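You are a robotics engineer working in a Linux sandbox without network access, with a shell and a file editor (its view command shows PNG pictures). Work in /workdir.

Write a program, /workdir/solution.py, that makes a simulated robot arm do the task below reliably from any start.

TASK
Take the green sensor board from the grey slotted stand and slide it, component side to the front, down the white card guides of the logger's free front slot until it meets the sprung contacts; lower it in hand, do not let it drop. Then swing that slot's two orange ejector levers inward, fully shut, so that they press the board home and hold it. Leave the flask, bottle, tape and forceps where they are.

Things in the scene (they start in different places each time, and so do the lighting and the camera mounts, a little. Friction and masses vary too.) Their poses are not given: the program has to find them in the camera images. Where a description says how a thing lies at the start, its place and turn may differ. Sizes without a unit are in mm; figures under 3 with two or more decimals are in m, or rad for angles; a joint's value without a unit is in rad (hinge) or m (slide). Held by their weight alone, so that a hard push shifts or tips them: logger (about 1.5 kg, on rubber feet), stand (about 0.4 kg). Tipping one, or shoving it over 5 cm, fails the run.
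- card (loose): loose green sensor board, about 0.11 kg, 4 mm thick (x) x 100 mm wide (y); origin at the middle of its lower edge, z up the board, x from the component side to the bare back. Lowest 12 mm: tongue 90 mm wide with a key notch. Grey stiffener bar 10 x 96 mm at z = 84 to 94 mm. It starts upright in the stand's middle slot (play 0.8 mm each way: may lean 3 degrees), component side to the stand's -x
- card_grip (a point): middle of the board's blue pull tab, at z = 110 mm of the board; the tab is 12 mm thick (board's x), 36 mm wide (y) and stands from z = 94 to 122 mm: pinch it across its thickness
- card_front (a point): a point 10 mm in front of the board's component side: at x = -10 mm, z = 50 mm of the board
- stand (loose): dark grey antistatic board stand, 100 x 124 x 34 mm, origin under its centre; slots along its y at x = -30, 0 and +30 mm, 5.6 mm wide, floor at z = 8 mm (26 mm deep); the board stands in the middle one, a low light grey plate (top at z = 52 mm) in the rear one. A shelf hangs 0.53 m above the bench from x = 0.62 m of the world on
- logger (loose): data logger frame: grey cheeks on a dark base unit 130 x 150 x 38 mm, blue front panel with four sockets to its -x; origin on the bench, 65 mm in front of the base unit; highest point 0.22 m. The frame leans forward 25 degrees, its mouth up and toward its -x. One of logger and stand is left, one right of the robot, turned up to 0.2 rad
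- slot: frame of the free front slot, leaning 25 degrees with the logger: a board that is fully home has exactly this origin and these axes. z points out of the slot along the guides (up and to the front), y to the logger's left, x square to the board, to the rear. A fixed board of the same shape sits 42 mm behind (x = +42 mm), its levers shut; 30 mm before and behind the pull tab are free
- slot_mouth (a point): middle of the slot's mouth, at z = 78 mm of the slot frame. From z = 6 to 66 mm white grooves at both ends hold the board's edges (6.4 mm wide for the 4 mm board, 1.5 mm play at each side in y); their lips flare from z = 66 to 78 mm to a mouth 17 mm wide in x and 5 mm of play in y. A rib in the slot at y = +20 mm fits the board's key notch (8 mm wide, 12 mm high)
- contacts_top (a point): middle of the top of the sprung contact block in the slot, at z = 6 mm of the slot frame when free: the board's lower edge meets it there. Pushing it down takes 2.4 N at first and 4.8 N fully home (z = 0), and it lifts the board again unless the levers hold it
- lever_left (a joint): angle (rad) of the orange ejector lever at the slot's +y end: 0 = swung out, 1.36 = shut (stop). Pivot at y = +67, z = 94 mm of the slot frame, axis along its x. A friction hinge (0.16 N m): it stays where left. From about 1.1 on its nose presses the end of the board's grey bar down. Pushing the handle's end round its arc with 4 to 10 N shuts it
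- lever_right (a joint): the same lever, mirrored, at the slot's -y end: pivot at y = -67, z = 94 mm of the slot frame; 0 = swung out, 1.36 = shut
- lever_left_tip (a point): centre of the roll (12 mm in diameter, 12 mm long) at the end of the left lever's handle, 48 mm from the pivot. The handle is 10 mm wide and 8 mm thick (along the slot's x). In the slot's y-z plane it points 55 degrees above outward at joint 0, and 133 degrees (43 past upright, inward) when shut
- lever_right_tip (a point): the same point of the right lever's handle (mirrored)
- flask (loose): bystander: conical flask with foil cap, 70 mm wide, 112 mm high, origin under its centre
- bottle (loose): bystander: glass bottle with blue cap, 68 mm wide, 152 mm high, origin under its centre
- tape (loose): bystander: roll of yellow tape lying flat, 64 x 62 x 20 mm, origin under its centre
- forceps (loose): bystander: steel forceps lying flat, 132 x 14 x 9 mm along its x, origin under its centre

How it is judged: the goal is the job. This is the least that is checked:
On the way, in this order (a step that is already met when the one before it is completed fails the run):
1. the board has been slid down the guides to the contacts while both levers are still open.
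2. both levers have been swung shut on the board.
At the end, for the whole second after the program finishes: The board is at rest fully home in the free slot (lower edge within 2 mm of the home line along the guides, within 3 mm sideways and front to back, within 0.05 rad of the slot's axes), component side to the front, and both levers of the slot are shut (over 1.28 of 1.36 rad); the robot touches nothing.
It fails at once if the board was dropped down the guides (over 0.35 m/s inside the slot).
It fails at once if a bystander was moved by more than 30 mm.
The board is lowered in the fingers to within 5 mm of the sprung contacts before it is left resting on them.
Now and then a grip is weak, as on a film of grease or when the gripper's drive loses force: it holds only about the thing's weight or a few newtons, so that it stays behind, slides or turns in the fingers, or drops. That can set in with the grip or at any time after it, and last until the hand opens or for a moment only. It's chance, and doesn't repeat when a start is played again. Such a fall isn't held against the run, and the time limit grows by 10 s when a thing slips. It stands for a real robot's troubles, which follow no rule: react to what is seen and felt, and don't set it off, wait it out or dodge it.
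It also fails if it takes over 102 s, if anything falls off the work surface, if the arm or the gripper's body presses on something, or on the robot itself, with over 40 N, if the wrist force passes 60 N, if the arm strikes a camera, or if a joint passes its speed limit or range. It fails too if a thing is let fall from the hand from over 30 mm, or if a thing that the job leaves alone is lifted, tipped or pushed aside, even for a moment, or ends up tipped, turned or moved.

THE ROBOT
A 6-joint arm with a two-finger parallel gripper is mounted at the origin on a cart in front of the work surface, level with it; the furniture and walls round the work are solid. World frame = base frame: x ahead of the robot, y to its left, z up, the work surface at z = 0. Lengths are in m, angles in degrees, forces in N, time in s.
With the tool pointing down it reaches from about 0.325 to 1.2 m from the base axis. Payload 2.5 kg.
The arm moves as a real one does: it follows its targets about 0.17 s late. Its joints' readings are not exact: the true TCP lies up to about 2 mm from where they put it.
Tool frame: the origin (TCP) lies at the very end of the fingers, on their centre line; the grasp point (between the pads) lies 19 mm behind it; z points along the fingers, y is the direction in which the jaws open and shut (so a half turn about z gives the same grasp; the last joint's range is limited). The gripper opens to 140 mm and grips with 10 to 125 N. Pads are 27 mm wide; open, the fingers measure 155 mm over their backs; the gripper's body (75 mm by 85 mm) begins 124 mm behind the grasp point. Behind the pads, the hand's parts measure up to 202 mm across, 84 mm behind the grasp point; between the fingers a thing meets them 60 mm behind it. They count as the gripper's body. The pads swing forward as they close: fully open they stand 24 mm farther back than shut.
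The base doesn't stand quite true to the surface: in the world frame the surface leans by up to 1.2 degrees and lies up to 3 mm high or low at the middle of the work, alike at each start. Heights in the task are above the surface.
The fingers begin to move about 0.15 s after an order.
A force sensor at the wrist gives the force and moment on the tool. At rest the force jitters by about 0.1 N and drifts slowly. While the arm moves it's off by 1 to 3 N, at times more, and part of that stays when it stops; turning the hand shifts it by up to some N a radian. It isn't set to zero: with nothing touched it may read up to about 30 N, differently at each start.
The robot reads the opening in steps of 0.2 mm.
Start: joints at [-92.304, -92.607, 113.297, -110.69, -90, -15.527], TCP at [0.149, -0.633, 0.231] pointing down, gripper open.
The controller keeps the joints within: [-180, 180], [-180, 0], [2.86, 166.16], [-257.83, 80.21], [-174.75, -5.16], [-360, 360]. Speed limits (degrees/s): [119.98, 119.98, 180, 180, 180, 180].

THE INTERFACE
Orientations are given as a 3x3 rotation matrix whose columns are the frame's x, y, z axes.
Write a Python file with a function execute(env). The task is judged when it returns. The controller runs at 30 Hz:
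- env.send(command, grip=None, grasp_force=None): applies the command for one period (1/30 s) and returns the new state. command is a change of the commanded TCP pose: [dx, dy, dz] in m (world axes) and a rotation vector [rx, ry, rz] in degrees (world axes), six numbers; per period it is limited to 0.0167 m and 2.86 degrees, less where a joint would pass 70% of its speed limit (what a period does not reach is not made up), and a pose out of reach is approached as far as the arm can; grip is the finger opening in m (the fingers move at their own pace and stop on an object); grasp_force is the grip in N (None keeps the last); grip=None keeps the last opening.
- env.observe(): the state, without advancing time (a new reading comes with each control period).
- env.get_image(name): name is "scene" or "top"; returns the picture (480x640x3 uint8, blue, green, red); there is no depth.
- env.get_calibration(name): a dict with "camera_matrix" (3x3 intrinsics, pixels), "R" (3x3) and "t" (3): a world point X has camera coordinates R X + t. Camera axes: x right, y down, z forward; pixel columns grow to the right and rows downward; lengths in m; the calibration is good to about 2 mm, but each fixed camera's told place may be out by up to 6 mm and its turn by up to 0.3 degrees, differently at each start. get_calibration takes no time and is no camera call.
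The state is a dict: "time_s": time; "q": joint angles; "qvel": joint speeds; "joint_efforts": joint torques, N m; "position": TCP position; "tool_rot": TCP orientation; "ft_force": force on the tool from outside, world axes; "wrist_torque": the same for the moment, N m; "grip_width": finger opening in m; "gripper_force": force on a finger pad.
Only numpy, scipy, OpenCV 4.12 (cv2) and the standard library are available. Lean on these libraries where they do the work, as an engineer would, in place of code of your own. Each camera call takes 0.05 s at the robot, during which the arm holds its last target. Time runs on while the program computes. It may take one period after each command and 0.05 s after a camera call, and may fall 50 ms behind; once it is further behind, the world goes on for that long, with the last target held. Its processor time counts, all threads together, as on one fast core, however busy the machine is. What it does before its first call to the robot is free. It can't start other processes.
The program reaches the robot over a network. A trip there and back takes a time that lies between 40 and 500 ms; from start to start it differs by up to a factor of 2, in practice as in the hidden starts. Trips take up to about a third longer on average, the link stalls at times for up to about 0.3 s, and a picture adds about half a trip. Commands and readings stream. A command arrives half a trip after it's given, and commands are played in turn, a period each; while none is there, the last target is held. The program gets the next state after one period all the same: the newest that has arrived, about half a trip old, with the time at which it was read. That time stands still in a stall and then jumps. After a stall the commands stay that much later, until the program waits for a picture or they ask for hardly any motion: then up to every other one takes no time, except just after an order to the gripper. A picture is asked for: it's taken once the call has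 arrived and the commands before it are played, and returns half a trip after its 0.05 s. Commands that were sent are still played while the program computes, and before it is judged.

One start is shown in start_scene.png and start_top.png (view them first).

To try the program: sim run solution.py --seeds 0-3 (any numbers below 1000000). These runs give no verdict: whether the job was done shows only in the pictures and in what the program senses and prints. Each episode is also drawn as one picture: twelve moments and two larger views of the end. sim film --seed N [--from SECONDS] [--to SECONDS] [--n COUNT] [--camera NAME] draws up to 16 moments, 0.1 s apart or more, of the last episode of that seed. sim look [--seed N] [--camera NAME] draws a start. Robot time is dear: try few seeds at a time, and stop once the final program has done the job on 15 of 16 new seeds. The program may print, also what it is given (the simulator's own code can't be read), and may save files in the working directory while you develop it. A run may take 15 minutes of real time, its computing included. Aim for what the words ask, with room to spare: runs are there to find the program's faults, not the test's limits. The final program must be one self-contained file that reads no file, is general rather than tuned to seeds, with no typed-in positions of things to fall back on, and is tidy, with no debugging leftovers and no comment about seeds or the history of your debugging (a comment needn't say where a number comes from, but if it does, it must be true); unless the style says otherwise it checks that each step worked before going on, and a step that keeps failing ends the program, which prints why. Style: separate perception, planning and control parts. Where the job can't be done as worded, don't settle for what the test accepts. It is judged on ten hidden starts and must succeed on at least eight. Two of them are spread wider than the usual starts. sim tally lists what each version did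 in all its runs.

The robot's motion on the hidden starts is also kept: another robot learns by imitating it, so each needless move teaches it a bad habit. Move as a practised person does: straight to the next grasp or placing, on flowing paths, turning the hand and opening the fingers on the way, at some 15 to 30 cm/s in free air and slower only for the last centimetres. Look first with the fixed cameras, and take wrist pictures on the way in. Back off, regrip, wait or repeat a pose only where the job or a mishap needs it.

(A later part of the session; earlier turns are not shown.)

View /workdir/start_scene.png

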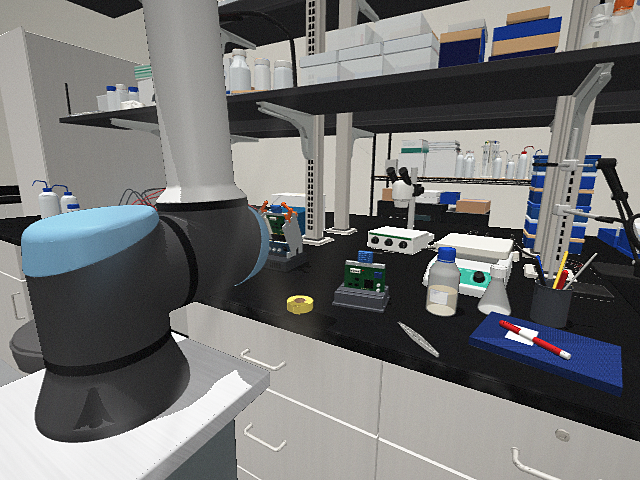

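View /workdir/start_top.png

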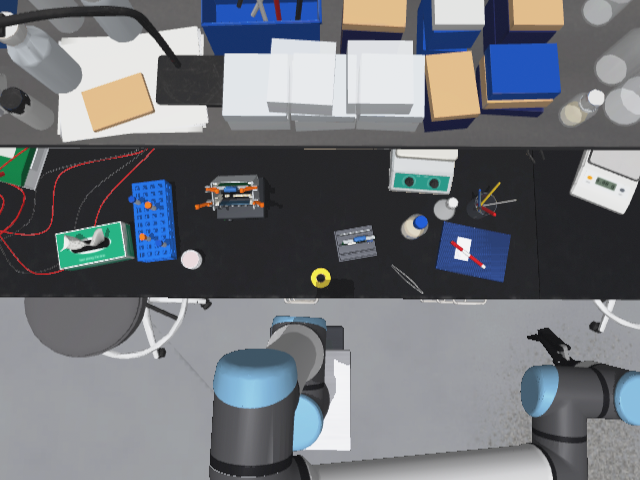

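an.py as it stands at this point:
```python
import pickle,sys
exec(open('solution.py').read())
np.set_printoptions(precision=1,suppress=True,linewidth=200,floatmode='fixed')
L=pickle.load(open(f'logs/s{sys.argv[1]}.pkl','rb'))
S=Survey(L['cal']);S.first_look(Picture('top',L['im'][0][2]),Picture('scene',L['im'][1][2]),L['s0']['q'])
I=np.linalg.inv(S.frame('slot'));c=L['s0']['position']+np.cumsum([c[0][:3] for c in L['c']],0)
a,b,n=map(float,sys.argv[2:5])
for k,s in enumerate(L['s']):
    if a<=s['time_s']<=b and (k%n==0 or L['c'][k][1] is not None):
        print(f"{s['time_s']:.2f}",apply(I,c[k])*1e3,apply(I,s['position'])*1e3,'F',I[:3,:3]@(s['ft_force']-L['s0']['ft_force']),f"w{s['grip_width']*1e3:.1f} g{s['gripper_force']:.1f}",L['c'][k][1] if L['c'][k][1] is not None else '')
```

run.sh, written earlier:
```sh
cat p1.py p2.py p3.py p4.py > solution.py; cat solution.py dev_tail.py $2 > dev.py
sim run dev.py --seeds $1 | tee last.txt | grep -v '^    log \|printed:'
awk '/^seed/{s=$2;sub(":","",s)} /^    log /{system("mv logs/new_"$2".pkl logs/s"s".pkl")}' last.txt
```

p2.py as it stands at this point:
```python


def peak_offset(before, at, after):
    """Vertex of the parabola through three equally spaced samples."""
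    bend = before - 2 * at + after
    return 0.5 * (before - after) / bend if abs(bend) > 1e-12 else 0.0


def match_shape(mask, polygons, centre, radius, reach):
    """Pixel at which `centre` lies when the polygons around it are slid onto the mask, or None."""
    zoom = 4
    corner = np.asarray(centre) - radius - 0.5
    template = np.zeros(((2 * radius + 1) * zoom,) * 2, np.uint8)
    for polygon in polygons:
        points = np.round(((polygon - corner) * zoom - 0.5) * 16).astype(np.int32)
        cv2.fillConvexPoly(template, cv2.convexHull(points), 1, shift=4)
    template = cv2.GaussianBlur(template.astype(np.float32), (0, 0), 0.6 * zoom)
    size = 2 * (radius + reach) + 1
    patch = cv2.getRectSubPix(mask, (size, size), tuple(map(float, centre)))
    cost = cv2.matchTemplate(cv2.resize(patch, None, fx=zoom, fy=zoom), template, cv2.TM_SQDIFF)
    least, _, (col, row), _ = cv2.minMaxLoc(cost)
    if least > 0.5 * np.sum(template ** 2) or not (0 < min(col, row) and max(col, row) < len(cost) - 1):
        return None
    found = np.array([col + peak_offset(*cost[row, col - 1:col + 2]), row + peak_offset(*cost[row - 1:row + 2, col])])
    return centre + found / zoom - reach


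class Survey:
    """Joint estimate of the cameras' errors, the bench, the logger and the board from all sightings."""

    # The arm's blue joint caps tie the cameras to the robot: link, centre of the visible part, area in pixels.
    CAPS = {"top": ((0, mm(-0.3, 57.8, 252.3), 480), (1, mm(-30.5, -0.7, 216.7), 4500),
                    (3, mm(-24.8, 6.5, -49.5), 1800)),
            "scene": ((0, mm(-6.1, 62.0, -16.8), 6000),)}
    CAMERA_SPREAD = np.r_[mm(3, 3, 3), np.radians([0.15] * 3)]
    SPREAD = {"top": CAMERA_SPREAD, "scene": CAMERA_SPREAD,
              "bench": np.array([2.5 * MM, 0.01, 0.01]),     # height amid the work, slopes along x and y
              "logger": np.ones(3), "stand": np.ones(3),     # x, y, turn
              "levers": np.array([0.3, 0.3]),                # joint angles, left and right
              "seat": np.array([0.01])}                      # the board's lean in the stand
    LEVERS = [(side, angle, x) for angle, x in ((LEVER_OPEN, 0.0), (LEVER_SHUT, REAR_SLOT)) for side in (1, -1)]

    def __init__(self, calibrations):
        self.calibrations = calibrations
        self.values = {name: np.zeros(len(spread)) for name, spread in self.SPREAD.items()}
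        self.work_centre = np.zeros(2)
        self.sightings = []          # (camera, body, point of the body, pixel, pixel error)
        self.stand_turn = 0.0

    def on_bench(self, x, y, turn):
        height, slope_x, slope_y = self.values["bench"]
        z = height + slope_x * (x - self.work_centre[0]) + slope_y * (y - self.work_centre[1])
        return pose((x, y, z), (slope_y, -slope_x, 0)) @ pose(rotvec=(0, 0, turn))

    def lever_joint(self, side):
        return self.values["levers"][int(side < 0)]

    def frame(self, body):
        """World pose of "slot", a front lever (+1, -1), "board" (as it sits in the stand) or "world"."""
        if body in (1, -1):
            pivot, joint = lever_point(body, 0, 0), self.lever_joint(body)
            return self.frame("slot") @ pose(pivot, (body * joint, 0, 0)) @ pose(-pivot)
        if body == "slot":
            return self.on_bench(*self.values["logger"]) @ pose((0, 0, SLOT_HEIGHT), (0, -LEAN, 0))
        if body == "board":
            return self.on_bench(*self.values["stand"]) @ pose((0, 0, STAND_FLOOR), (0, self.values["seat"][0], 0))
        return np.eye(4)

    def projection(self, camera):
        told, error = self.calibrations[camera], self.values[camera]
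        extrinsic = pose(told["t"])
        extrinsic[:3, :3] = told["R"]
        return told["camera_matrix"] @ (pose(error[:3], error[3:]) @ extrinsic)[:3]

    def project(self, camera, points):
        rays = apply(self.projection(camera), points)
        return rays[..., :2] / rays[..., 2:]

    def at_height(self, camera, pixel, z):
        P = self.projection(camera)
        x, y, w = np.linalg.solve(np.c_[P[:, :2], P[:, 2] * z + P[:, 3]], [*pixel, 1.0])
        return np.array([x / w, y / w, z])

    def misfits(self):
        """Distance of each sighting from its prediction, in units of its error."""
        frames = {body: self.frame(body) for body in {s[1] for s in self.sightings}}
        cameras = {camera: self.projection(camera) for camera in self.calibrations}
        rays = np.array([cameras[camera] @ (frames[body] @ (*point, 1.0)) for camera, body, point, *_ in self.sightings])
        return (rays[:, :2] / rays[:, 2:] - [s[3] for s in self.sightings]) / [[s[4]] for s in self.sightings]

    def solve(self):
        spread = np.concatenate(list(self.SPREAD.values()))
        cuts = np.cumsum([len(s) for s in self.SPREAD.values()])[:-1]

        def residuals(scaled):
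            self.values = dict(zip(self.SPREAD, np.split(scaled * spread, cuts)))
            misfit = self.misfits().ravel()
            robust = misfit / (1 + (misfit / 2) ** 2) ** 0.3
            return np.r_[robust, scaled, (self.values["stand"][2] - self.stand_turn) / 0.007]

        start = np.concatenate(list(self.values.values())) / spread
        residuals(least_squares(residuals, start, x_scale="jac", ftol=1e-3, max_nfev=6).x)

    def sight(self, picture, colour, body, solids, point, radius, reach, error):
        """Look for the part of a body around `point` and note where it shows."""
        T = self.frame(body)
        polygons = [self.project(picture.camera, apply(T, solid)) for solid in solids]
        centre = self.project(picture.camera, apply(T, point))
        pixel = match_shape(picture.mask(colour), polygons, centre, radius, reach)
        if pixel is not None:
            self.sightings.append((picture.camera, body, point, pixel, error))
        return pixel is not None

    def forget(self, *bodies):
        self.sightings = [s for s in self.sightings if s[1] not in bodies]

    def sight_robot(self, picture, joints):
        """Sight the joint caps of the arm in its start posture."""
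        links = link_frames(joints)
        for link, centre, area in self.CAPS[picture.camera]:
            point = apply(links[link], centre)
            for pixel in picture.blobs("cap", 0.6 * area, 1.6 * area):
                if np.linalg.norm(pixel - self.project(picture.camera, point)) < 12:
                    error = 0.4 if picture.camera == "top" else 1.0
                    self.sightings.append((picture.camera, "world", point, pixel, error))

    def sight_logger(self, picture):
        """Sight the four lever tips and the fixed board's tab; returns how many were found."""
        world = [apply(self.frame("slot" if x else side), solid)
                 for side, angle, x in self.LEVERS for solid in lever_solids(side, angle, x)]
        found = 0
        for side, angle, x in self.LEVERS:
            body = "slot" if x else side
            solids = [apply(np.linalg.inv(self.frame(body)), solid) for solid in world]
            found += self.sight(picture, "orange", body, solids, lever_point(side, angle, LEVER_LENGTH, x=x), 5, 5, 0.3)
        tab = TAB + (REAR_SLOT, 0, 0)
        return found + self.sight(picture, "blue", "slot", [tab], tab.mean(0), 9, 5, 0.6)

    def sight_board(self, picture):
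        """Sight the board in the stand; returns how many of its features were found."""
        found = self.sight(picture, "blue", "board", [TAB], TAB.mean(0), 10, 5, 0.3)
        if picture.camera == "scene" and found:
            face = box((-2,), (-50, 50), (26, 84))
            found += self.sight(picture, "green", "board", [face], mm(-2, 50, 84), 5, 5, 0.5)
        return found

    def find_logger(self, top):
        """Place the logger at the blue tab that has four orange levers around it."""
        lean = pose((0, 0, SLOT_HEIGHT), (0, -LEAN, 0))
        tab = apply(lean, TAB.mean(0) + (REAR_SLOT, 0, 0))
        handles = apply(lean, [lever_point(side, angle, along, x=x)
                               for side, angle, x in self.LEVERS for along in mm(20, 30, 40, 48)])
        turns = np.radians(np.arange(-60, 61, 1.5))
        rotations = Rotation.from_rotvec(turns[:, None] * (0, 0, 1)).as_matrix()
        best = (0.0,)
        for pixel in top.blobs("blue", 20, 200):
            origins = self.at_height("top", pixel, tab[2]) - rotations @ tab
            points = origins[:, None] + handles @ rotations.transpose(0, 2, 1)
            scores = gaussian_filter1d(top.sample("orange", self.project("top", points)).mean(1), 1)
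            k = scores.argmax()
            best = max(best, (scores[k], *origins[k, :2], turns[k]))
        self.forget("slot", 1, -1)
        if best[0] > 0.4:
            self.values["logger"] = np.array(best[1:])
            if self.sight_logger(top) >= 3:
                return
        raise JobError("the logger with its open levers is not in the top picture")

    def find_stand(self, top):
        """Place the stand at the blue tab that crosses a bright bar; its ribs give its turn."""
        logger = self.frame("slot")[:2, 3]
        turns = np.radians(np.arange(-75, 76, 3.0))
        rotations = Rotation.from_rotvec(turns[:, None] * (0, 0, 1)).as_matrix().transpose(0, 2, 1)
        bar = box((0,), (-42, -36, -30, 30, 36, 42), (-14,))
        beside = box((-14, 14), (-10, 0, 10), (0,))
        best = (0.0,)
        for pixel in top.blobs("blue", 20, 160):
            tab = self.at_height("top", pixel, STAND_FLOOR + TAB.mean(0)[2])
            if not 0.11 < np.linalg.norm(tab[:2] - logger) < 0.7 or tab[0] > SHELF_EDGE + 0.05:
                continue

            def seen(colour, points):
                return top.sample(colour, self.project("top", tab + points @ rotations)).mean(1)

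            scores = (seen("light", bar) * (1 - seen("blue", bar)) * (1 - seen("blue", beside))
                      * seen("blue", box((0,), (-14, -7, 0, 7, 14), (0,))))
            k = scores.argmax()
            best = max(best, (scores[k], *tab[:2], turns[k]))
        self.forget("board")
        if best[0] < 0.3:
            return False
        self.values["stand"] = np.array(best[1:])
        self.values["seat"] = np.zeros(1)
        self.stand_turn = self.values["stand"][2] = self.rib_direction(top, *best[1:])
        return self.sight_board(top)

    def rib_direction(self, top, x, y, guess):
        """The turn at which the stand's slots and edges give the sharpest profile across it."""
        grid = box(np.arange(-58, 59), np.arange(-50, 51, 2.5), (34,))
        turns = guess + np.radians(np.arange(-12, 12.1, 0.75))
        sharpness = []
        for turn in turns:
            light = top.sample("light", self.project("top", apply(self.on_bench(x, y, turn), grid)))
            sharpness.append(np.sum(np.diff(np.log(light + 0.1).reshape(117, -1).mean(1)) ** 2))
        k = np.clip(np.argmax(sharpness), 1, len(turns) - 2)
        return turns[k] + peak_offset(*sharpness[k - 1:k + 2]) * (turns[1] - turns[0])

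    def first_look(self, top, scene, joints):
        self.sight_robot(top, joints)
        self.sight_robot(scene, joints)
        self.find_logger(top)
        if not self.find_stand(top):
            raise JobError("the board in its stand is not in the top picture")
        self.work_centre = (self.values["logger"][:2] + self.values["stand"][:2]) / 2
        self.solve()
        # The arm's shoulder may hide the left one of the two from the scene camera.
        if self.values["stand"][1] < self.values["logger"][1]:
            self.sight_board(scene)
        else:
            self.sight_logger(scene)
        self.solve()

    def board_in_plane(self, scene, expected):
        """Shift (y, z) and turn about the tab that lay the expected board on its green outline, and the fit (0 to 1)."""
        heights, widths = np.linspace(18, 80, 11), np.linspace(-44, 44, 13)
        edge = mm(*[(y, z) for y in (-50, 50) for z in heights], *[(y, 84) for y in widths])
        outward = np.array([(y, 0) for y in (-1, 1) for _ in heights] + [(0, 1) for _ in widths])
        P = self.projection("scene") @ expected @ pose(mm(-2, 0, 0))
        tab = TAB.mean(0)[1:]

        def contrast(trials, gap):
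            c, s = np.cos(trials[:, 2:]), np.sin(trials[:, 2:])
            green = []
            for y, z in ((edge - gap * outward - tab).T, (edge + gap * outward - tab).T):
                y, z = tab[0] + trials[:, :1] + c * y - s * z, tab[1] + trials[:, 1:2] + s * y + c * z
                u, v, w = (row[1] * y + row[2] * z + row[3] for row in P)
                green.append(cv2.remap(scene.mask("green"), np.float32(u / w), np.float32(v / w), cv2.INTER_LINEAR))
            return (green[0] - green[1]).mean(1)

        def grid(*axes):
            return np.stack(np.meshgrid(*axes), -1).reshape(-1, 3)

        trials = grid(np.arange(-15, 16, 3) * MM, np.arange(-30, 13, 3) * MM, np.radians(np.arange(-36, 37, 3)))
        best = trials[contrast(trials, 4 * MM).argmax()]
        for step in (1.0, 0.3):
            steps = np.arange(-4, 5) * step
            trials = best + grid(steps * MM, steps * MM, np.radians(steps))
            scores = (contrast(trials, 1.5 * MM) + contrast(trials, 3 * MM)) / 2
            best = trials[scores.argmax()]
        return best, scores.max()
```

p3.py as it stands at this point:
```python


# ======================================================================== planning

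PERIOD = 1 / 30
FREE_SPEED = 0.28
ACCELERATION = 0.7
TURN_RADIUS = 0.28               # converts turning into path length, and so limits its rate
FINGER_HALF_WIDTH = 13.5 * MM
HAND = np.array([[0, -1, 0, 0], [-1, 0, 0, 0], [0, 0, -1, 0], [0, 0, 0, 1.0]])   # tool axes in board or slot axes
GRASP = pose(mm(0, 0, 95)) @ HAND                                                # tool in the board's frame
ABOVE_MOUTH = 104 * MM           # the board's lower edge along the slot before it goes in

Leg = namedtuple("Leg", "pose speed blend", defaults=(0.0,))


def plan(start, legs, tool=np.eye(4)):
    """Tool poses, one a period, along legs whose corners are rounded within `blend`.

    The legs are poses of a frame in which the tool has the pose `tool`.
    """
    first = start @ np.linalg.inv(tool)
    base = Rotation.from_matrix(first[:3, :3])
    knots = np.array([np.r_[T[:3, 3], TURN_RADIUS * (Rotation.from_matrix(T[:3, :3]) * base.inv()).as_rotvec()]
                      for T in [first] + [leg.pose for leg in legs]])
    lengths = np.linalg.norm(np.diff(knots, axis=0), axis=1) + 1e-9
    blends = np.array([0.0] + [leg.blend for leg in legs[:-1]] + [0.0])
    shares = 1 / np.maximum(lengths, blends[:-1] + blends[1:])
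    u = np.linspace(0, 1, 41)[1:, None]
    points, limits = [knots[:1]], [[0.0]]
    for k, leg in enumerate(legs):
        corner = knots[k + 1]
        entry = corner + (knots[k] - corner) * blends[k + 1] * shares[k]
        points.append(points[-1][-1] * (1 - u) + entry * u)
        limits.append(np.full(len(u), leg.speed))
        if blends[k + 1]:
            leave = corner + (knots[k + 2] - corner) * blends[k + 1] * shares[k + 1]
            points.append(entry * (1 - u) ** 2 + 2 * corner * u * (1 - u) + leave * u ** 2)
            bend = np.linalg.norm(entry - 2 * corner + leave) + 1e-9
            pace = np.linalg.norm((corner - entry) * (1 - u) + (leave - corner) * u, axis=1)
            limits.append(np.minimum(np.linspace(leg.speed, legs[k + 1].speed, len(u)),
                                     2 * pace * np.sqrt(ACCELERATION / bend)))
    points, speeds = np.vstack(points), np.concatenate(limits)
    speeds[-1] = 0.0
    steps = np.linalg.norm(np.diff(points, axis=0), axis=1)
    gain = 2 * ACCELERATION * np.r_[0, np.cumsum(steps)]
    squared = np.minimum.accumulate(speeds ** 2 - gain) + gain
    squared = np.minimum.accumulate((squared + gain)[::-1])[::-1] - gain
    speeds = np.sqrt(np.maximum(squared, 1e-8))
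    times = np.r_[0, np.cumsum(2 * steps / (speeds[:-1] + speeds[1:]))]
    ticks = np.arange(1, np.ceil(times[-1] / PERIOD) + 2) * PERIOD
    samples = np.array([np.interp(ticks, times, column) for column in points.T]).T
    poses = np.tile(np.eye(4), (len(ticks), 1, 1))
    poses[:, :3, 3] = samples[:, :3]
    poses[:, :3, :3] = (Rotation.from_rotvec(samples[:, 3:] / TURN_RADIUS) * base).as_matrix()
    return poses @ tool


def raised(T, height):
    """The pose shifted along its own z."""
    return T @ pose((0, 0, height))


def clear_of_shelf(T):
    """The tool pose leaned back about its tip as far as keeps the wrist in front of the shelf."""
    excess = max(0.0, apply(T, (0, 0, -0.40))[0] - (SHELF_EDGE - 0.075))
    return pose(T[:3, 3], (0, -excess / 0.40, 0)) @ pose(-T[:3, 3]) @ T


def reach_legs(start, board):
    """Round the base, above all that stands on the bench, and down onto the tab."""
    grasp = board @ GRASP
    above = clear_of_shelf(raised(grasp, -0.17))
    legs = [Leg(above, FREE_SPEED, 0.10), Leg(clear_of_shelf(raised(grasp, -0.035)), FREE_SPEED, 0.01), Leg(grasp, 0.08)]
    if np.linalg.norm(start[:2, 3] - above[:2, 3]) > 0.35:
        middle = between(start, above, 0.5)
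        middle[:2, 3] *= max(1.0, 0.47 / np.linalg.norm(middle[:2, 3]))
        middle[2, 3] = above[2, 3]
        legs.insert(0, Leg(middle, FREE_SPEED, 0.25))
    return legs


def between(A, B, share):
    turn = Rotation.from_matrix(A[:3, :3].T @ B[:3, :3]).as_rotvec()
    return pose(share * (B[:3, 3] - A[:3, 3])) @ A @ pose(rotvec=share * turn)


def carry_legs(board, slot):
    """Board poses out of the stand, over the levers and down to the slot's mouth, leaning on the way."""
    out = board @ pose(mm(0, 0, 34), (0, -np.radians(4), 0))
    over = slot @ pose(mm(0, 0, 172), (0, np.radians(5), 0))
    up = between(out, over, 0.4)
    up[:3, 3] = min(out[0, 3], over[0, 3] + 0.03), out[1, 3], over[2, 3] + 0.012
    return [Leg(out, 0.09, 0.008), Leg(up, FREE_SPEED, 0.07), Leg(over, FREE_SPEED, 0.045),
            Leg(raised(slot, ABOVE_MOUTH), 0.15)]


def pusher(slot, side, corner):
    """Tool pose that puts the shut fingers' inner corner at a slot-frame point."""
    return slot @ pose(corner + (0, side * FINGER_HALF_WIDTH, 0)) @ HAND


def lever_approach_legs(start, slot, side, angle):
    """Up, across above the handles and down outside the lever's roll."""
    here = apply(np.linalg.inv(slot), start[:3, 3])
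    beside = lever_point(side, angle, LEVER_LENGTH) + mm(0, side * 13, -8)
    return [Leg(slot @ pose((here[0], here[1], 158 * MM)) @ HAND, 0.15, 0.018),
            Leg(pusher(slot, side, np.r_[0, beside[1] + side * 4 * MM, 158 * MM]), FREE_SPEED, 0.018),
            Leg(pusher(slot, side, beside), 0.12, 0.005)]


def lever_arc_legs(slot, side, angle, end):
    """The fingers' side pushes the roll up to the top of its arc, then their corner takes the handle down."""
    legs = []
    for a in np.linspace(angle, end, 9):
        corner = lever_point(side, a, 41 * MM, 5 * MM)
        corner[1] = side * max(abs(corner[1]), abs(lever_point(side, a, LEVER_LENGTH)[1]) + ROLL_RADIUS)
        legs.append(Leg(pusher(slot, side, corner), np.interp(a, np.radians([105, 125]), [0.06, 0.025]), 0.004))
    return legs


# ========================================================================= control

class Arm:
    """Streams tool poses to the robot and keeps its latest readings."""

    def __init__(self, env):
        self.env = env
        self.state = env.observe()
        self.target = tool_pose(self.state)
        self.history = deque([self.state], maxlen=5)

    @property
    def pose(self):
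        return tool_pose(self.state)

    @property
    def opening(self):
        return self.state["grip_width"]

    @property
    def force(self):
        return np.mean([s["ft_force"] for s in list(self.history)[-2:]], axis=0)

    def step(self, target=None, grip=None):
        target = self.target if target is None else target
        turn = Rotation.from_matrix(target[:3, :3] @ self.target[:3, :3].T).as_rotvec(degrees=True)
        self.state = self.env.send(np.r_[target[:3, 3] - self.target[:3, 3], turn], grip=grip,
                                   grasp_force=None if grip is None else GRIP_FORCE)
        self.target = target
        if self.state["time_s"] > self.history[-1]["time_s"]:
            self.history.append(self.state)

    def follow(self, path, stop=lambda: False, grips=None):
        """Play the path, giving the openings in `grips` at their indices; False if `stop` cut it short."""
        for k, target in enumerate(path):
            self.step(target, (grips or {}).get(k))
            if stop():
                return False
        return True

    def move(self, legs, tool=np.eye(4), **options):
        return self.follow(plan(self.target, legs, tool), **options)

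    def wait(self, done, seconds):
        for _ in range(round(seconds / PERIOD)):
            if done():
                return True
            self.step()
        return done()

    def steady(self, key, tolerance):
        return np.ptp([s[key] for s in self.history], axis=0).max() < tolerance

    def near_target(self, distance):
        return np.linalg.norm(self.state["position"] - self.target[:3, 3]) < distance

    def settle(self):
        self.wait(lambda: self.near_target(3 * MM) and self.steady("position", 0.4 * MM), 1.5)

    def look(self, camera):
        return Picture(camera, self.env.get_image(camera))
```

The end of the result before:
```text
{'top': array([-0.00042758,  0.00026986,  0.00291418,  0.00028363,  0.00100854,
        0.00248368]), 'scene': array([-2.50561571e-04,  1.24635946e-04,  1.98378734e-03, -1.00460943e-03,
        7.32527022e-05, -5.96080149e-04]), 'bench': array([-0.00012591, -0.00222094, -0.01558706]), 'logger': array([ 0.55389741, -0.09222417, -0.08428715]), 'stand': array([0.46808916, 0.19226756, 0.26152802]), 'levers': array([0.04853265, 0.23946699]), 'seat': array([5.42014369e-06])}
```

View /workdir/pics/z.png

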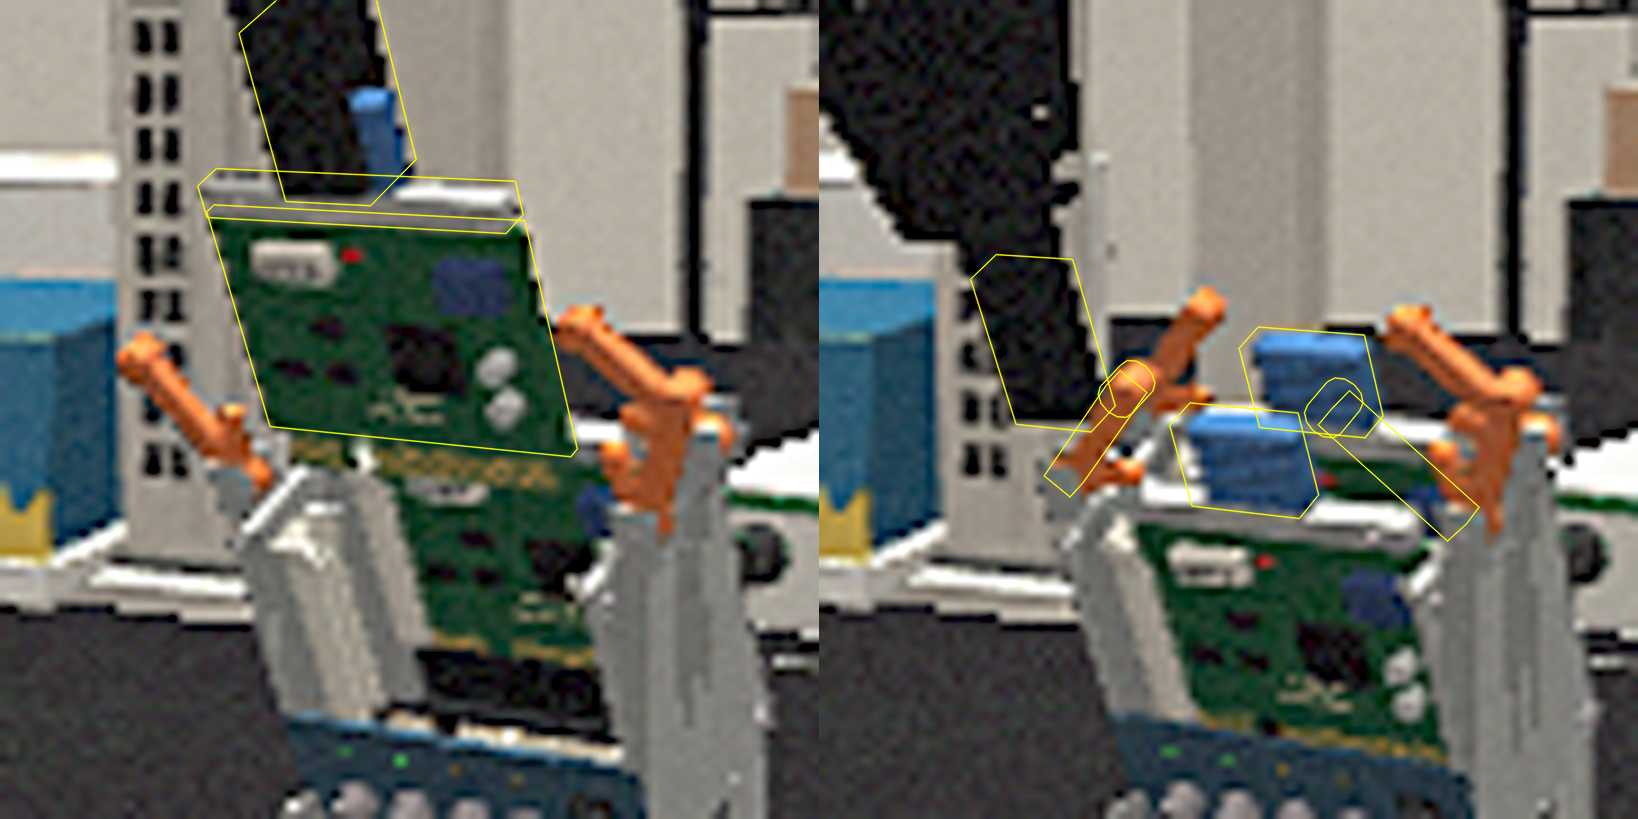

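```bash
cd /workdir; python3 - <<'E'
s=open('p2.py').read()
a=s.index('    def sight_logger');b=s.index('    def sight_board')
s=s[:a]+'''    def sight_levers(self, picture, levers, error=0.3):
        """Sight the tips of the given levers; returns how many were found."""
        world = [apply(self.frame("slot" if x else side), solid)
                 for side, angle, x in self.FRONT + self.REAR for solid in lever_solids(side, angle, x)]
        found = 0
        for side, angle, x in levers:
            body = "slot" if x else side
            to_body = np.linalg.inv(self.frame(body))
            found += self.sight(picture, "orange", body, [apply(to_body, solid) for solid in world],
                                lever_point(side, angle, LEVER_LENGTH, x=x), 5, 5, error)
        return found

    def sight_logger(self, picture):
        """Sight the lever tips and the fixed board's tab; returns how many were found."""
        # From the scene camera the right front lever merges with the one behind it.
        front = self.FRONT if picture.camera == "top" else self.FRONT[:1]
        tab = TAB + (REAR_SLOT, 0, 0)
        return (self.sight_levers(picture, front + self.REAR)
                + self.sight(picture, "blue", "slot", [tab], tab.mean(0), 9, 5, 0.6))

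'''+s[b:]
a=s.index('    LEVERS = ');b=s.index('\n',a)
s=s[:a]+'''    FRONT = [(1, LEVER_OPEN, 0.0), (-1, LEVER_OPEN, 0.0)]    # levers: side, handle direction, x in the slot frame
    REAR = [(1, LEVER_SHUT, REAR_SLOT), (-1, LEVER_SHUT, REAR_SLOT)]'''+s[b:]
s=s.replace('in self.LEVERS','in self.FRONT + self.REAR')
s+='''
    def board_depth(self, scene):
        """Height of the board's lower edge along the slot, from where its green meets the bar; None if not near home."""
        heights = np.arange(-8, 22, 0.5)
        face = apply(self.frame("slot"), box((-2,), np.arange(-20, 42, 2), 84 + heights))
        green = scene.sample("green", self.project("scene", face)).reshape(-1, len(heights)).mean(0)
        k = gaussian_filter1d(green, 3, order=1).argmin()
        if k < 6 or k > len(heights) - 10 or green[k - 6] - green[k + 6:k + 14].max() < 0.4:
            return None
        return heights[k] * MM

    def lever_seen(self, top, side):
        """Handle direction of a front lever in the top picture, judged against the shut lever behind it."""
        slot = self.frame("slot")

        def reach(x):
            angles = np.radians(np.arange(45, 160, 0.5))
            tips = [lever_point(side, a, LEVER_LENGTH, x=x) for a in angles]
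            return angles[top.sample("orange", self.project("top", apply(slot, tips))) > 0.5].max(initial=0.0)

        return LEVER_SHUT + reach(0.0) - (reach(REAR_SLOT) or LEVER_SHUT + ROLL_RADIUS / LEVER_LENGTH)
'''
open('p2.py','w').write(s)
s=open('p3.py').read()
a=s.index('def pusher');b=s.index('# ========================================================================= control')
s=s[:a]+'''def lever_legs(start, slot, side, angle):
    """Over the handles, down outside the lever that points at `angle`, and round its arc until nearly shut.

    Points are (outward, up) places of the shut fingers' inner corner. The pads would lock the lever if they dragged
    down on the roll, so their side first climbs a little faster than the roll's surface; past the top of the arc
    their corner takes the handle down.
    """
    def at(point):
        return slot @ pose((0, side * (point[0] + FINGER_HALF_WIDTH), point[1])) @ HAND

    def corner(a):
        roll = lever_point(1, a, LEVER_LENGTH)[1:]
        handle = lever_point(1, a, 42 * MM, 5 * MM)[1:]
        overlap = np.interp(np.degrees(a), (50, 80, 95), mm(13, 8, 7))
        return handle if a > np.radians(100) else roll + (ROLL_RADIUS, -overlap)

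    angles = np.linspace(min(angle, NEARLY_SHUT - 0.1), NEARLY_SHUT, 9)
    beside = corner(angles[0]) + 10 * MM * np.array([np.sin(angles[0]), -np.cos(angles[0])])
    here = apply(np.linalg.inv(slot), start[:3, 3])
    legs = [Leg(slot @ pose((here[0], here[1], OVER_LEVERS)) @ HAND, 0.2, 0.016),
            Leg(at((beside[0] + 4 * MM, OVER_LEVERS)), FREE_SPEED, 0.016),
            Leg(at(beside), 0.12, 0.003)]
    if here[2] > OVER_LEVERS:
        del legs[0]
    return legs + [Leg(at(corner(a)), np.interp(np.degrees(a), (70, 90, 110, 125), (0.04, 0.07, 0.06, 0.025)), 0.004)
                   for a in angles]


def press_direction(slot, side):
    """The last push on a lever: steeper than its arc, which keeps the logger from tipping."""
    return slot[:3, :3] @ (0, -side * np.cos(np.radians(62)), -np.sin(np.radians(62)))


def retreat_legs(start, slot):
    """Up out of the levers and back, to where the top camera sees the slot."""
    here = apply(np.linalg.inv(slot), start[:3, 3])
    return [Leg(slot @ pose((here[0], here[1], max(here[2], OVER_LEVERS))) @ HAND, 0.2, 0.02),
            Leg(slot @ pose((-25 * MM, here[1], max(here[2], 205 * MM))) @ HAND, 0.2)]


'''+s[b:]
s=s.replace('\nLeg = ','OVER_LEVERS = 160 * MM           # fingertip height along the slot that clears the handles\nNEARLY_SHUT = np.radians(126)\n\nLeg = ',1)
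s=s.replace('class Arm:','GRIP_FORCE = 25.0\n\n\nclass Arm:')
s=s.replace('''    def wait(self''','''    def creep(self, direction, distance, speed, stop):
        """Feel forward until `stop`, never far ahead of the last reading; False if the distance runs out first."""
        lead = (self.target[:3, 3] - self.state["position"]) @ direction
        for _ in range(round((distance / speed + 3) / PERIOD)):
            if stop() or distance <= 0:
                break
            ahead = (self.target[:3, 3] - self.state["position"]) @ direction
            advance = speed * PERIOD * ramp(ahead, 4 * MM, 2.5 * MM)
            self.step(pose(direction * advance) @ self.target)
            distance -= advance
        return self.wait(stop, 0.4)

    def wait(self''').replace('''        lead = (self.target[:3, 3] - self.state["position"]) @ direction\n''','')
open('p3.py','w').write(s)
E
cat > p4.py <<'E'


# ============================================================================= job

ATTEMPTS = 3
APPROACH_OPENING, RELEASE_OPENING = 38 * MM, 28 * MM
CONTACTS = 6 * MM                # the board's lower edge along the slot when it meets the contacts


class Job:
    def __init__(self, env):
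        self.arm = Arm(env)
        self.survey = Survey({camera: env.get_calibration(camera) for camera in ("top", "scene")})
        self.grasp = GRASP           # the tool's pose in the frame of the held board
        self.grasped_at = None       # the tool's pose when it closed on the tab

    @property
    def slot(self):
        return self.survey.frame("slot")

    def lost(self):
        return self.arm.opening < 6 * MM

    def pushed(self, limit):
        """A test for the wrist force having changed by over `limit` from now."""
        rest = self.arm.force
        return lambda: np.linalg.norm(self.arm.force - rest) > limit

    def run(self):
        self.survey.first_look(self.arm.look("top"), self.arm.look("scene"), self.arm.state["q"])
        for _ in range(ATTEMPTS):
            if self.pick() and self.carry() and self.insert():
                break
            self.recover()
        else:
            raise JobError("the board could not be brought into the slot")
        self.release()
        self.shut_levers()

    def pinch(self):
        arm = self.arm
        arm.wait(lambda: arm.near_target(10 * MM), 1.0)
        arm.step(grip=0.0)
        arm.wait(lambda: arm.opening < 20 * MM and arm.steady("grip_width", 0.7 * MM), 2.0)
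        return 8 * MM < arm.opening < 15 * MM

    def release(self):
        self.arm.step(grip=RELEASE_OPENING)
        if not self.arm.wait(lambda: self.arm.opening > 16 * MM, 2.0):
            raise JobError("the gripper does not open")

    def pick(self):
        arm = self.arm
        if not arm.move(reach_legs(arm.target, self.survey.frame("board")), stop=self.pushed(20), grips={0: APPROACH_OPENING}):
            raise JobError("the hand met something on its way to the board")
        held = self.pinch()
        self.grasped_at = arm.pose
        return held

    def carry(self):
        arm = self.arm
        if not arm.move(carry_legs(self.survey.frame("board"), self.slot), GRASP, stop=self.lost):
            return False
        arm.wait(lambda: arm.near_target(8 * MM), 1.0)
        scene = arm.look("scene")
        self.survey.sight_levers(scene, [Survey.FRONT[0], Survey.REAR[1]], 0.4)
        self.survey.solve()
        self.measure_grasp(scene)
        return True

    def measure_grasp(self, scene):
        (y, z, turn), fit = self.survey.board_in_plane(scene, self.arm.target @ np.linalg.inv(GRASP))
        print('DBG inhand', np.round([y*1e3, z*1e3, turn*57.3, fit], 2), np.round(apply(GRASP @ np.linalg.inv(self.grasped_at) @ self.survey.frame('board'), mm(0,0,50))*1e3,1), self.arm.state['gripper_force'])
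        self.grasp = GRASP
        if fit > 0.4 and (abs(turn) > np.radians(2) or np.hypot(y, z) > 5 * MM):
            tab = TAB.mean(0)
            self.grasp = np.linalg.inv(pose(tab + (0, y, z), (turn, 0, 0)) @ pose(-tab)) @ GRASP

    def insert(self):
        arm, slot = self.arm, self.slot
        jammed = self.pushed(12)
        legs = [Leg(raised(slot, 86 * MM), 0.07, 0.004), Leg(raised(slot, 62 * MM), 0.04), Leg(raised(slot, 20 * MM), 0.08),
                Leg(raised(slot, 11 * MM), 0.03)]
        if not arm.move(legs, self.grasp, stop=lambda: jammed() or self.lost()):
            raise JobError("jam")
        sliding = np.mean([s["ft_force"] for s in arm.history], axis=0)
        felt = arm.creep(-slot[:3, 2], 11 * MM, 0.012, lambda: (arm.force - sliding) @ slot[:3, 2] > 1.7)
        print('DBG touch', felt, np.round((np.linalg.inv(slot) @ arm.pose @ np.linalg.inv(self.grasp))[:3, 3]*1e3, 1))
        depth = self.survey.board_depth(arm.look("scene"))
        print('DBG depth', depth)
        return True

    def recover(self):
        self.arm.settle(); self.arm.wait(lambda: 0, 1); self.arm.look('scene'); self.arm.look('top')
        raise JobError("lost")

    def shut_levers(self):
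        arm, slot = self.arm, self.slot
        for side in (1, -1):
            angle = LEVER_OPEN + self.survey.lever_joint(side)
            if side == 1: blocked = self.pushed(16)
            path = plan(arm.target, lever_legs(arm.target, slot, side, angle))
            arm.follow(path[:20], grips={12: 0.0})
            ok = arm.follow(path[20:], stop=blocked)
            ok2 = ok and arm.creep(press_direction(slot, side), 16 * MM, 0.009, blocked)
            print('DBG lever', round(angle*57.3), ok, ok2, np.round(apply(np.linalg.inv(slot), arm.state['position'])*1e3, 1))
        arm.move(retreat_legs(arm.target, slot))
        arm.settle()
        top = arm.look("top")
        print('DBG end', [round(self.survey.lever_seen(top, s)*57.3, 1) for s in (1, -1)], self.survey.board_depth(arm.look("scene")))


def execute(env):
    try:
        Job(env).run()
    except JobError as error:
        print("Stopped:", error)
E
bash run.sh 0-1; python3 an.py 0 4 30 4
```

```text
seed 0: ran (23.06 s, 0.17 s of it while the program computed)
  peaks (forces smoothed over 0.04 s; joint_speed as a share of its limit): {'wrist_N': 28.73, 'joint_speed': 0.46}
    DBG inhand [-2.7   2.7  -1.3   0.79] [-0.1 -0.5 50.5] 27.140658795833588
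    DBG touch True [-0.1 -0.   3.9]
    DBG depth 0.003
    DBG lever 67 True True [  1.   55.5 123. ]
    DBG lever 56 True True [  0.6 -56.3 124.4]
    DBG end [np.float64(134.0), np.float64(130.5)] -0.0035
seed 1: ran (23.66 s, 0.12 s of it while the program computed)
  peaks (forces smoothed over 0.04 s; joint_speed as a share of its limit): {'wrist_N': 37.46, 'joint_speed': 0.35}
    DBG inhand [ 1.   -1.7   0.    0.85] [-0.3 -0.1 50.4] 26.918747127056122
    DBG touch True [ 0.  -0.2  8. ]
    DBG depth 0.0045000000000000005
    DBG lever 59 True True [  0.8  55.6 124.1]
    DBG lever 61 True True [  0.6 -57.2 125.1]
    DBG end [np.float64(133.5), np.float64(135.0)] -0.001
seed 0 drawn, picture: /workdir/pics/film_47_0.png
seed 1 drawn, picture: /workdir/pics/film_47_1.png
2 run
4.03 [ -30.3 -261.3   43.9] [ -22.9 -261.4   59.5] F [ 0.5 -0.1  0.1] w38.0 g0.0 
4.17 [ -30.3 -261.3   43.9] [ -27.4 -261.3   50.0] F [ 0.4 -1.2 -0.8] w38.0 g0.0 0.0
4.29 [ -30.3 -261.3   43.9] [ -29.6 -261.2   45.5] F [ 0.5 -0.3 -0.7] w38.0 g0.0 
4.43 [ -30.3 -261.3   43.9] [ -30.2 -261.3   44.2] F [ 0.5 -0.3 -0.5] w33.9 g0.0 
4.57 [ -30.3 -261.3   43.9] [ -30.0 -261.4   44.0] F [ 1.3 -0.2  0.5] w11.0 g27.4 
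4.70 [ -30.1 -261.2   44.4] [ -30.0 -261.4   44.0] F [ 1.8 -0.2  1.7] w11.0 g27.5 
4.83 [ -28.2 -260.8   51.8] [ -30.0 -261.4   44.0] F [ 1.8 -0.2  1.8] w11.0 g27.5 
4.97 [ -25.6 -260.2   62.0] [ -30.0 -261.2   45.0] F [ 0.9 -0.7 -2.4] w11.0 g27.0 
5.10 [ -23.0 -259.7   72.2] [ -28.4 -260.9   51.2] F [-0.2 -0.4 -2.4] w11.0 g27.0 
5.23 [ -17.4 -259.3   90.4] [ -26.0 -260.3   60.6] F [ 0.7 -1.2 -1.8] w11.0 g27.1 
5.37 [  -7.6 -259.0  120.3] [ -23.3 -259.7   71.4] F [-0.3 -0.4 -1.9] w11.0 g27.1 
5.50 [   3.8 -258.8  154.9] [ -18.0 -259.3   89.1] F [-0.9 -1.0 -1.8] w11.0 g27.1 
5.63 [  15.1 -258.6  189.5] [  -8.6 -259.2  116.5] F [-0.9  0.3 -1.4] w11.0 g27.1 
5.77 [  26.2 -256.6  223.9] [   2.5 -259.2  149.5] F [ 1.3 -1.4 -1.5] w11.0 g27.1 
5.89 [  34.0 -240.9  253.4] [  13.1 -259.1  181.5] F [ 0.7 -1.9 -0.2] w11.0 g27.1 
6.03 [  34.7 -209.6  267.5] [  24.7 -255.9  217.8] F [ 1.0 -1.6 -0.6] w11.0 g27.1 
6.17 [  30.6 -173.8  268.7] [  32.6 -241.2  246.7] F [ 0.4 -2.3  1.2] w11.0 g27.1 
6.30 [  26.0 -138.0  268.3] [  34.4 -213.1  262.7] F [-0.6 -2.2  0.8] w11.0 g27.1 
6.43 [  21.4 -102.3  268.0] [  31.5 -179.0  267.2] F [-1.0 -0.5 -1.0] w11.0 g27.1 
6.57 [ 16.8 -66.6 267.6] [  27.3 -143.5  267.8] F [-1.3 -1.5 -0.7] w11.0 g27.1 
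6.70 [ 12.2 -31.3 266.2] [  22.7 -107.9  267.5] F [ 2.2 -0.7 -0.8] w11.0 g27.1 
6.83 [  7.4  -7.2 252.2] [ 18.2 -72.4 267.1] F [ 1.0 -1.0 -0.6] w11.0 g27.1 
6.97 [  4.0  -0.3 231.3] [ 13.7 -38.3 264.6] F [0.3 0.7 0.3] w11.0 g27.1 
7.10 [  1.6   0.0 212.4] [  9.1 -14.0 252.4] F [0.6 1.6 0.3] w11.0 g27.1 
7.23 [  0.2   0.0 200.6] [  5.0  -3.5 233.9] F [-0.5  1.8 -1.1] w11.0 g27.1 
7.37 [  0.0  -0.0 199.0] [  2.2  -0.7 215.7] F [ 0.2  0.2 -1.4] w11.0 g27.1 
7.79 [ -0.0   0.0 198.6] [ -0.2  -0.0 199.0] F [ 0.1  0.1 -1.0] w11.0 g27.1 
7.92 [ -0.3   0.2 190.9] [ -0.2  -0.0 198.9] F [ 0.0  0.1 -0.8] w11.0 g27.1 
8.06 [ -0.6   0.4 181.8] [ -0.0   0.0 197.7] F [-0.0  0.1 -0.5] w11.0 g27.2 
8.18 [ -0.7   0.4 174.7] [ -0.2   0.1 192.0] F [-0.1  0.3 -0.5] w11.0 g27.2 
8.32 [ -0.7   0.3 169.4] [ -0.6   0.3 183.1] F [ 0.1 -1.0 -0.7] w11.0 g27.1 
8.46 [ -0.7   0.3 164.1] [ -0.9   0.3 176.0] F [-0.3  0.0 -0.6] w11.0 g27.1 
8.59 [ -0.7   0.2 158.7] [ -0.9   0.3 170.2] F [-0.2 -0.2 -1.2] w11.0 g27.1 
8.72 [ -0.7   0.1 153.0] [ -0.8   0.2 164.8] F [ 0.5 -0.1 -0.7] w11.0 g27.1 
8.86 [ -0.7   0.0 142.7] [ -0.8   0.2 159.5] F [-0.7 -0.1 -1.3] w11.0 g27.1 
8.99 [ -0.7  -0.1 132.0] [ -0.7   0.1 153.2] F [-0.0 -0.7  0.3] w11.0 g27.2 
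9.12 [ -0.7  -0.2 121.3] [ -0.7   0.0 143.9] F [-0.3 -0.5 -0.2] w11.0 g27.2 
9.26 [ -0.7  -0.3 112.4] [ -0.8  -0.1 133.5] F [-0.3 -0.2 -0.7] w11.0 g27.2 
9.39 [ -0.6  -0.3 108.4] [ -0.8  -0.2 122.9] F [-0.9 -0.3 -0.3] w11.0 g27.2 
9.53 [ -0.6  -0.4 104.4] [ -0.9  -0.3 114.4] F [-0.2  0.1 -1.4] w11.0 g27.1 
9.65 [ -0.6  -0.4 103.6] [ -0.9  -0.3 109.7] F [ 0.2 -0.6 -1.1] w11.0 g27.1 
9.79 [ -0.6  -0.4 103.4] [ -0.9  -0.4 106.1] F [-0.3  0.1 -0.9] w11.0 g27.1 
9.93 [ -0.6  -0.4 101.9] [ -0.9  -0.4 104.1] F [-0.1 -0.0 -1.1] w11.0 g27.1 
10.06 [ -0.6  -0.4 100.4] [ -0.8  -0.4 103.3] F [-0.1  0.2 -0.7] w11.0 g27.1 
10.19 [-0.6 -0.4 99.2] [ -0.8  -0.4 102.0] F [-0.1  0.3 -0.7] w11.0 g27.1 
10.32 [-0.6 -0.4 97.9] [ -0.8  -0.4 100.6] F [ 0.0 -0.2 -0.9] w11.0 g27.1 
10.46 [-0.6 -0.4 96.6] [-0.8 -0.4 99.4] F [-0.1 -0.0 -1.0] w11.0 g27.1 
10.59 [-0.6 -0.5 95.3] [-0.8 -0.5 98.1] F [-0.0 -0.0 -0.7] w11.0 g27.1 
10.72 [-0.6 -0.5 94.0] [-0.8 -0.5 96.8] F [-0.3 -0.6  1.3] w11.0 g27.4 
11.04 [-0.6 -0.5 93.7] [-0.7 -0.5 94.1] F [-0.8 -0.6  2.4] w11.0 g27.5 0.028
11.11 [-0.6 -0.5 93.7] [-0.7 -0.5 93.9] F [-1.1 -0.6  2.4] w11.0 g27.5 
11.24 [-0.6 -0.5 93.7] [-0.7 -0.5 93.7] F [-1.1 -0.5  2.5] w11.0 g27.6 
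11.38 [-0.6 -0.5 94.4] [-0.6 -0.5 93.7] F [ 0.2 -0.2  0.1] w27.5 g0.0 
11.51 [ -0.6  -0.4 103.4] [-0.6 -0.5 93.7] F [ 0.3 -0.0  0.1] w27.9 g0.0 
11.64 [ -0.7  -0.1 125.1] [-0.7 -0.5 95.1] F [ 0.6 -0.4  0.1] w27.9 g0.0 
11.78 [ -0.7   1.2 149.0] [ -0.9  -0.4 103.7] F [ 0.4 -0.7 -0.4] w27.9 g0.0 0.0
11.91 [ -0.8  16.4 157.4] [ -0.6  -0.2 122.8] F [ 1.4 -0.4  0.1] w27.9 g0.0 
12.04 [ -1.0  45.6 157.1] [ -0.2   2.6 143.8] F [ 0.0 -1.4  0.9] w24.0 g0.0 
12.18 [ -1.2  81.6 156.8] [ -0.2  16.3 154.2] F [ 0.6 -1.4  0.4] w0.0 g0.0 
12.30 [ -1.4 107.2 156.1] [ -0.4  40.7 156.5] F [-0.1 -0.6  0.1] w0.0 g0.0 
12.44 [ -1.4 117.2 144.4] [ -0.5  74.8 156.8] F [-0.3  1.1  1.4] w0.0 g0.0 
12.57 [ -1.4 115.5 128.3] [ -0.8 100.7 155.1] F [0.5 2.2 0.9] w0.0 g0.0 
12.71 [ -1.3 112.4 121.3] [ -0.9 112.9 145.2] F [0.2 0.1 1.0] w0.0 g0.0 
12.84 [ -1.3 107.4 123.5] [ -1.3 114.8 131.3] F [-0.1  0.5  0.0] w0.0 g0.0 
12.97 [ -1.3 102.2 126.2] [ -1.5 112.3 124.0] F [ 0.8 -0.2 -0.3] w0.0 g0.0 
13.11 [ -1.3  96.0 129.2] [ -1.4 107.9 123.7] F [ 0.5  0.4 -0.1] w0.0 g0.0 
13.24 [ -1.2  87.6 131.1] [ -1.4 103.1 125.9] F [-0.4  4.5  0.1] w0.0 g2.1 
13.38 [ -1.2  78.9 132.0] [ -1.2  97.0 128.7] F [-0.6  5.1  1.3] w0.0 g2.2 
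13.51 [ -1.1  71.1 132.0] [ -1.0  89.1 130.8] F [-1.1  5.4  4.5] w0.0 g2.4 
13.64 [ -1.1  65.6 130.4] [ -1.0  80.6 132.0] F [-0.5  3.9  0.6] w0.0 g2.0 
13.78 [ -1.1  61.8 128.8] [ -1.1  72.9 131.8] F [0.5 3.7 0.1] w-0.0 g2.0 
13.91 [ -1.0  59.7 127.9] [ -1.0  67.1 130.7] F [0.3 3.6 0.9] w-0.0 g2.0 
14.04 [ -1.0  59.7 127.8] [ -0.9  62.9 129.3] F [0.4 4.3 2.3] w-0.0 g2.3 
14.18 [ -1.0  59.2 126.8] [ -0.8  60.7 128.4] F [0.5 4.1 2.4] w-0.0 g2.3 
14.31 [ -1.0  58.6 125.8] [ -0.8  60.0 128.0] F [0.3 3.7 3.6] w-0.0 g2.4 
14.44 [ -1.0  58.1 124.8] [ -0.7  59.5 127.2] F [-0.4  2.3  6.2] w0.0 g2.6 
14.57 [ -1.0  57.6 123.9] [ -0.6  58.9 126.4] F [-0.4  1.4  7.8] w0.0 g2.8 
14.71 [ -1.0  57.1 123.0] [ -0.5  58.3 125.4] F [-0.3  1.6  7.9] w0.0 g2.9 
14.84 [ -1.0  56.6 122.1] [ -0.4  57.8 124.5] F [-0.4  1.3  8.3] w0.0 g3.0 
14.97 [ -1.0  56.1 121.2] [ -0.4  57.4 123.6] F [-0.2  1.1  8.6] w-0.0 g3.0 
15.11 [ -1.0  55.6 120.3] [ -0.3  56.8 122.7] F [-0.1  1.2  9.1] w-0.0 g3.2 
15.24 [ -1.0  55.1 119.4] [ -0.3  56.3 121.8] F [0.1 1.2 8.9] w-0.0 g3.2 
15.37 [ -1.0  54.6 118.5] [ -0.3  55.8 121.0] F [0.0 0.4 9.4] w-0.0 g3.4 
15.51 [ -1.0  54.1 117.6] [ -0.1  55.4 120.2] F [-1.4  1.8 15.8] w0.0 g6.0 
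15.64 [ -1.0  54.1 120.9] [  0.3  55.1 119.6] F [-4.0  3.3 25.8] w0.0 g10.1 
15.78 [ -1.0  54.2 136.5] [  0.7  54.8 119.3] F [-2.6  5.4 26.1] w0.0 g10.9 
15.91 [ -1.0  48.8 154.4] [ -0.5  54.5 122.4] F [ 0.7  0.9 -1.5] w-0.0 g0.2 
15.97 [ -1.0  39.7 157.2] [ -1.2  54.1 127.5] F [ 0.2  0.2 -1.3] w-0.0 g0.0 0.0
16.04 [ -0.9  27.0 157.3] [ -1.1  53.9 135.4] F [ 1.0 -0.1 -0.1] w-0.0 g0.0 
16.18 [ -0.7  -7.2 157.7] [ -0.5  47.5 150.2] F [0.4 1.2 1.5] w-0.0 g0.0 
16.31 [ -0.4 -44.6 158.1] [ -0.4  27.8 155.9] F [0.5 0.3 0.6] w-0.0 g0.0 
16.40 [ -0.2 -81.5 158.5] [ -0.3   7.1 157.1] F [-0.6 -0.3  1.6] w-0.0 g0.0 
16.57 [  -0.1 -109.7  158.8] [ -0.0 -38.9 157.9] F [-0.1 -2.6  0.3] w-0.0 g0.0 
16.71 [   0.0 -123.4  150.3] [  0.0 -66.7 158.2] F [0.1 1.2 0.4] w-0.0 g0.0 
16.84 [   0.1 -123.2  133.6] [  0.1 -95.0 158.4] F [ 1.2 -0.8  0.0] w-0.0 g0.0 
16.98 [   0.1 -122.0  119.3] [   0.5 -114.9  154.1] F [ 0.0 -1.3  1.4] w-0.0 g0.0 
17.11 [   0.1 -118.3  117.5] [   0.4 -121.8  141.4] F [ 1.0 -0.2  1.6] w-0.0 g0.0 
17.24 [   0.0 -113.9  120.5] [   0.2 -122.3  126.9] F [ 0.6 -0.8 -0.3] w-0.0 g0.0 
17.38 [  -0.0 -109.6  123.7] [  -0.2 -120.1  119.4] F [ 0.2 -0.4 -0.9] w-0.0 g0.0 
17.51 [  -0.0 -104.9  126.9] [  -0.1 -116.1  119.6] F [ 0.2 -0.0 -0.5] w-0.0 g0.0 
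17.64 [ -0.1 -99.3 129.9] [  -0.1 -112.0  122.1] F [-0.2 -2.9 -1.9] w0.0 g1.6 
17.77 [ -0.1 -91.8 132.4] [  -0.2 -107.8  124.8] F [-0.8 -2.8 -2.4] w0.0 g1.3 
17.91 [ -0.2 -82.8 133.0] [  -0.3 -102.4  128.1] F [-0.8 -2.6 -2.3] w0.0 g1.4 
18.04 [ -0.2 -74.5 133.3] [ -0.3 -95.8 130.8] F [-0.9 -3.9 -0.5] w0.0 g1.8 
18.18 [ -0.3 -68.0 132.6] [ -0.3 -87.7 132.4] F [-2.4 -4.6  0.3] w0.0 g2.0 
18.31 [ -0.3 -63.7 130.9] [ -0.4 -79.2 132.9] F [-1.6 -4.1  0.1] w0.0 g1.9 
18.43 [ -0.3 -60.6 129.4] [ -0.4 -72.3 132.9] F [-1.3 -4.1  0.9] w0.0 g2.1 
18.57 [ -0.3 -60.0 129.2] [ -0.4 -66.6 131.6] F [-1.2 -4.2  0.4] w0.0 g2.0 
18.71 [ -0.3 -59.8 128.9] [ -0.4 -62.8 130.2] F [-0.9 -4.1  0.2] w0.0 g1.9 
18.84 [ -0.3 -59.3 127.8] [ -0.5 -60.9 129.3] F [-1.2 -4.0 -0.1] w0.0 g1.8 
18.98 [ -0.3 -58.7 126.8] [ -0.5 -60.2 128.8] F [-1.3 -4.6  0.1] w0.0 g1.8 
19.11 [ -0.3 -58.2 125.8] [ -0.5 -59.7 128.0] F [-1.6 -4.6  0.4] w0.0 g1.8 
19.24 [ -0.3 -57.7 124.8] [ -0.6 -59.2 126.9] F [-2.2 -4.2  0.7] w0.0 g1.8 
19.38 [ -0.3 -57.2 123.8] [ -0.6 -58.6 125.9] F [-2.6 -3.8  1.5] w0.0 g1.9 
19.51 [ -0.3 -56.7 122.8] [ -0.5 -58.0 125.0] F [-3.1 -2.2  4.7] w0.0 g2.2 
19.64 [ -0.3 -56.2 121.8] [ -0.3 -57.5 124.1] F [-3.0 -1.2  6.5] w0.0 g2.6 
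19.77 [ -0.3 -55.7 120.9] [ -0.2 -56.9 123.2] F [-2.6 -1.1  7.7] w0.0 g2.9 
19.91 [ -0.3 -55.2 120.0] [  0.2 -56.5 122.6] F [-4.5 -3.3 17.7] w0.0 g7.2 
20.04 [ -0.3 -55.1 126.2] [  0.9 -56.2 122.1] F [-5.0 -5.2 26.6] w0.0 g11.0 
20.18 [ -0.6 -54.9 144.9] [  1.1 -55.9 121.7] F [-0.4 -5.8 16.9] w0.0 g7.9 
20.31 [ -7.4 -54.7 170.4] [ -0.2 -55.4 125.8] F [ 0.3  0.5 -1.5] w0.0 g0.0 
20.44 [-18.9 -54.6 191.4] [ -1.1 -55.1 140.9] F [ 1.0  0.7 -0.0] w0.0 g0.0 
20.57 [-24.8 -54.5 201.9] [ -5.5 -55.0 162.2] F [ 1.1 -0.1  0.1] w0.0 g0.0 
20.70 [-25.4 -54.5 203.2] [-14.6 -54.8 183.7] F [ 0.4 -0.2 -0.3] w0.0 g0.0 
20.84 [-25.4 -54.5 203.2] [-21.9 -54.6 197.7] F [0.0 0.0 1.2] w0.0 g0.0 
20.98 [-25.4 -54.5 203.2] [-24.5 -54.6 202.0] F [ 0.4 -0.4  0.0] w0.0 g0.0 
21.11 [-25.4 -54.5 203.2] [-25.2 -54.5 202.9] F [ 0.7 -0.1  0.3] w0.0 g0.0
```

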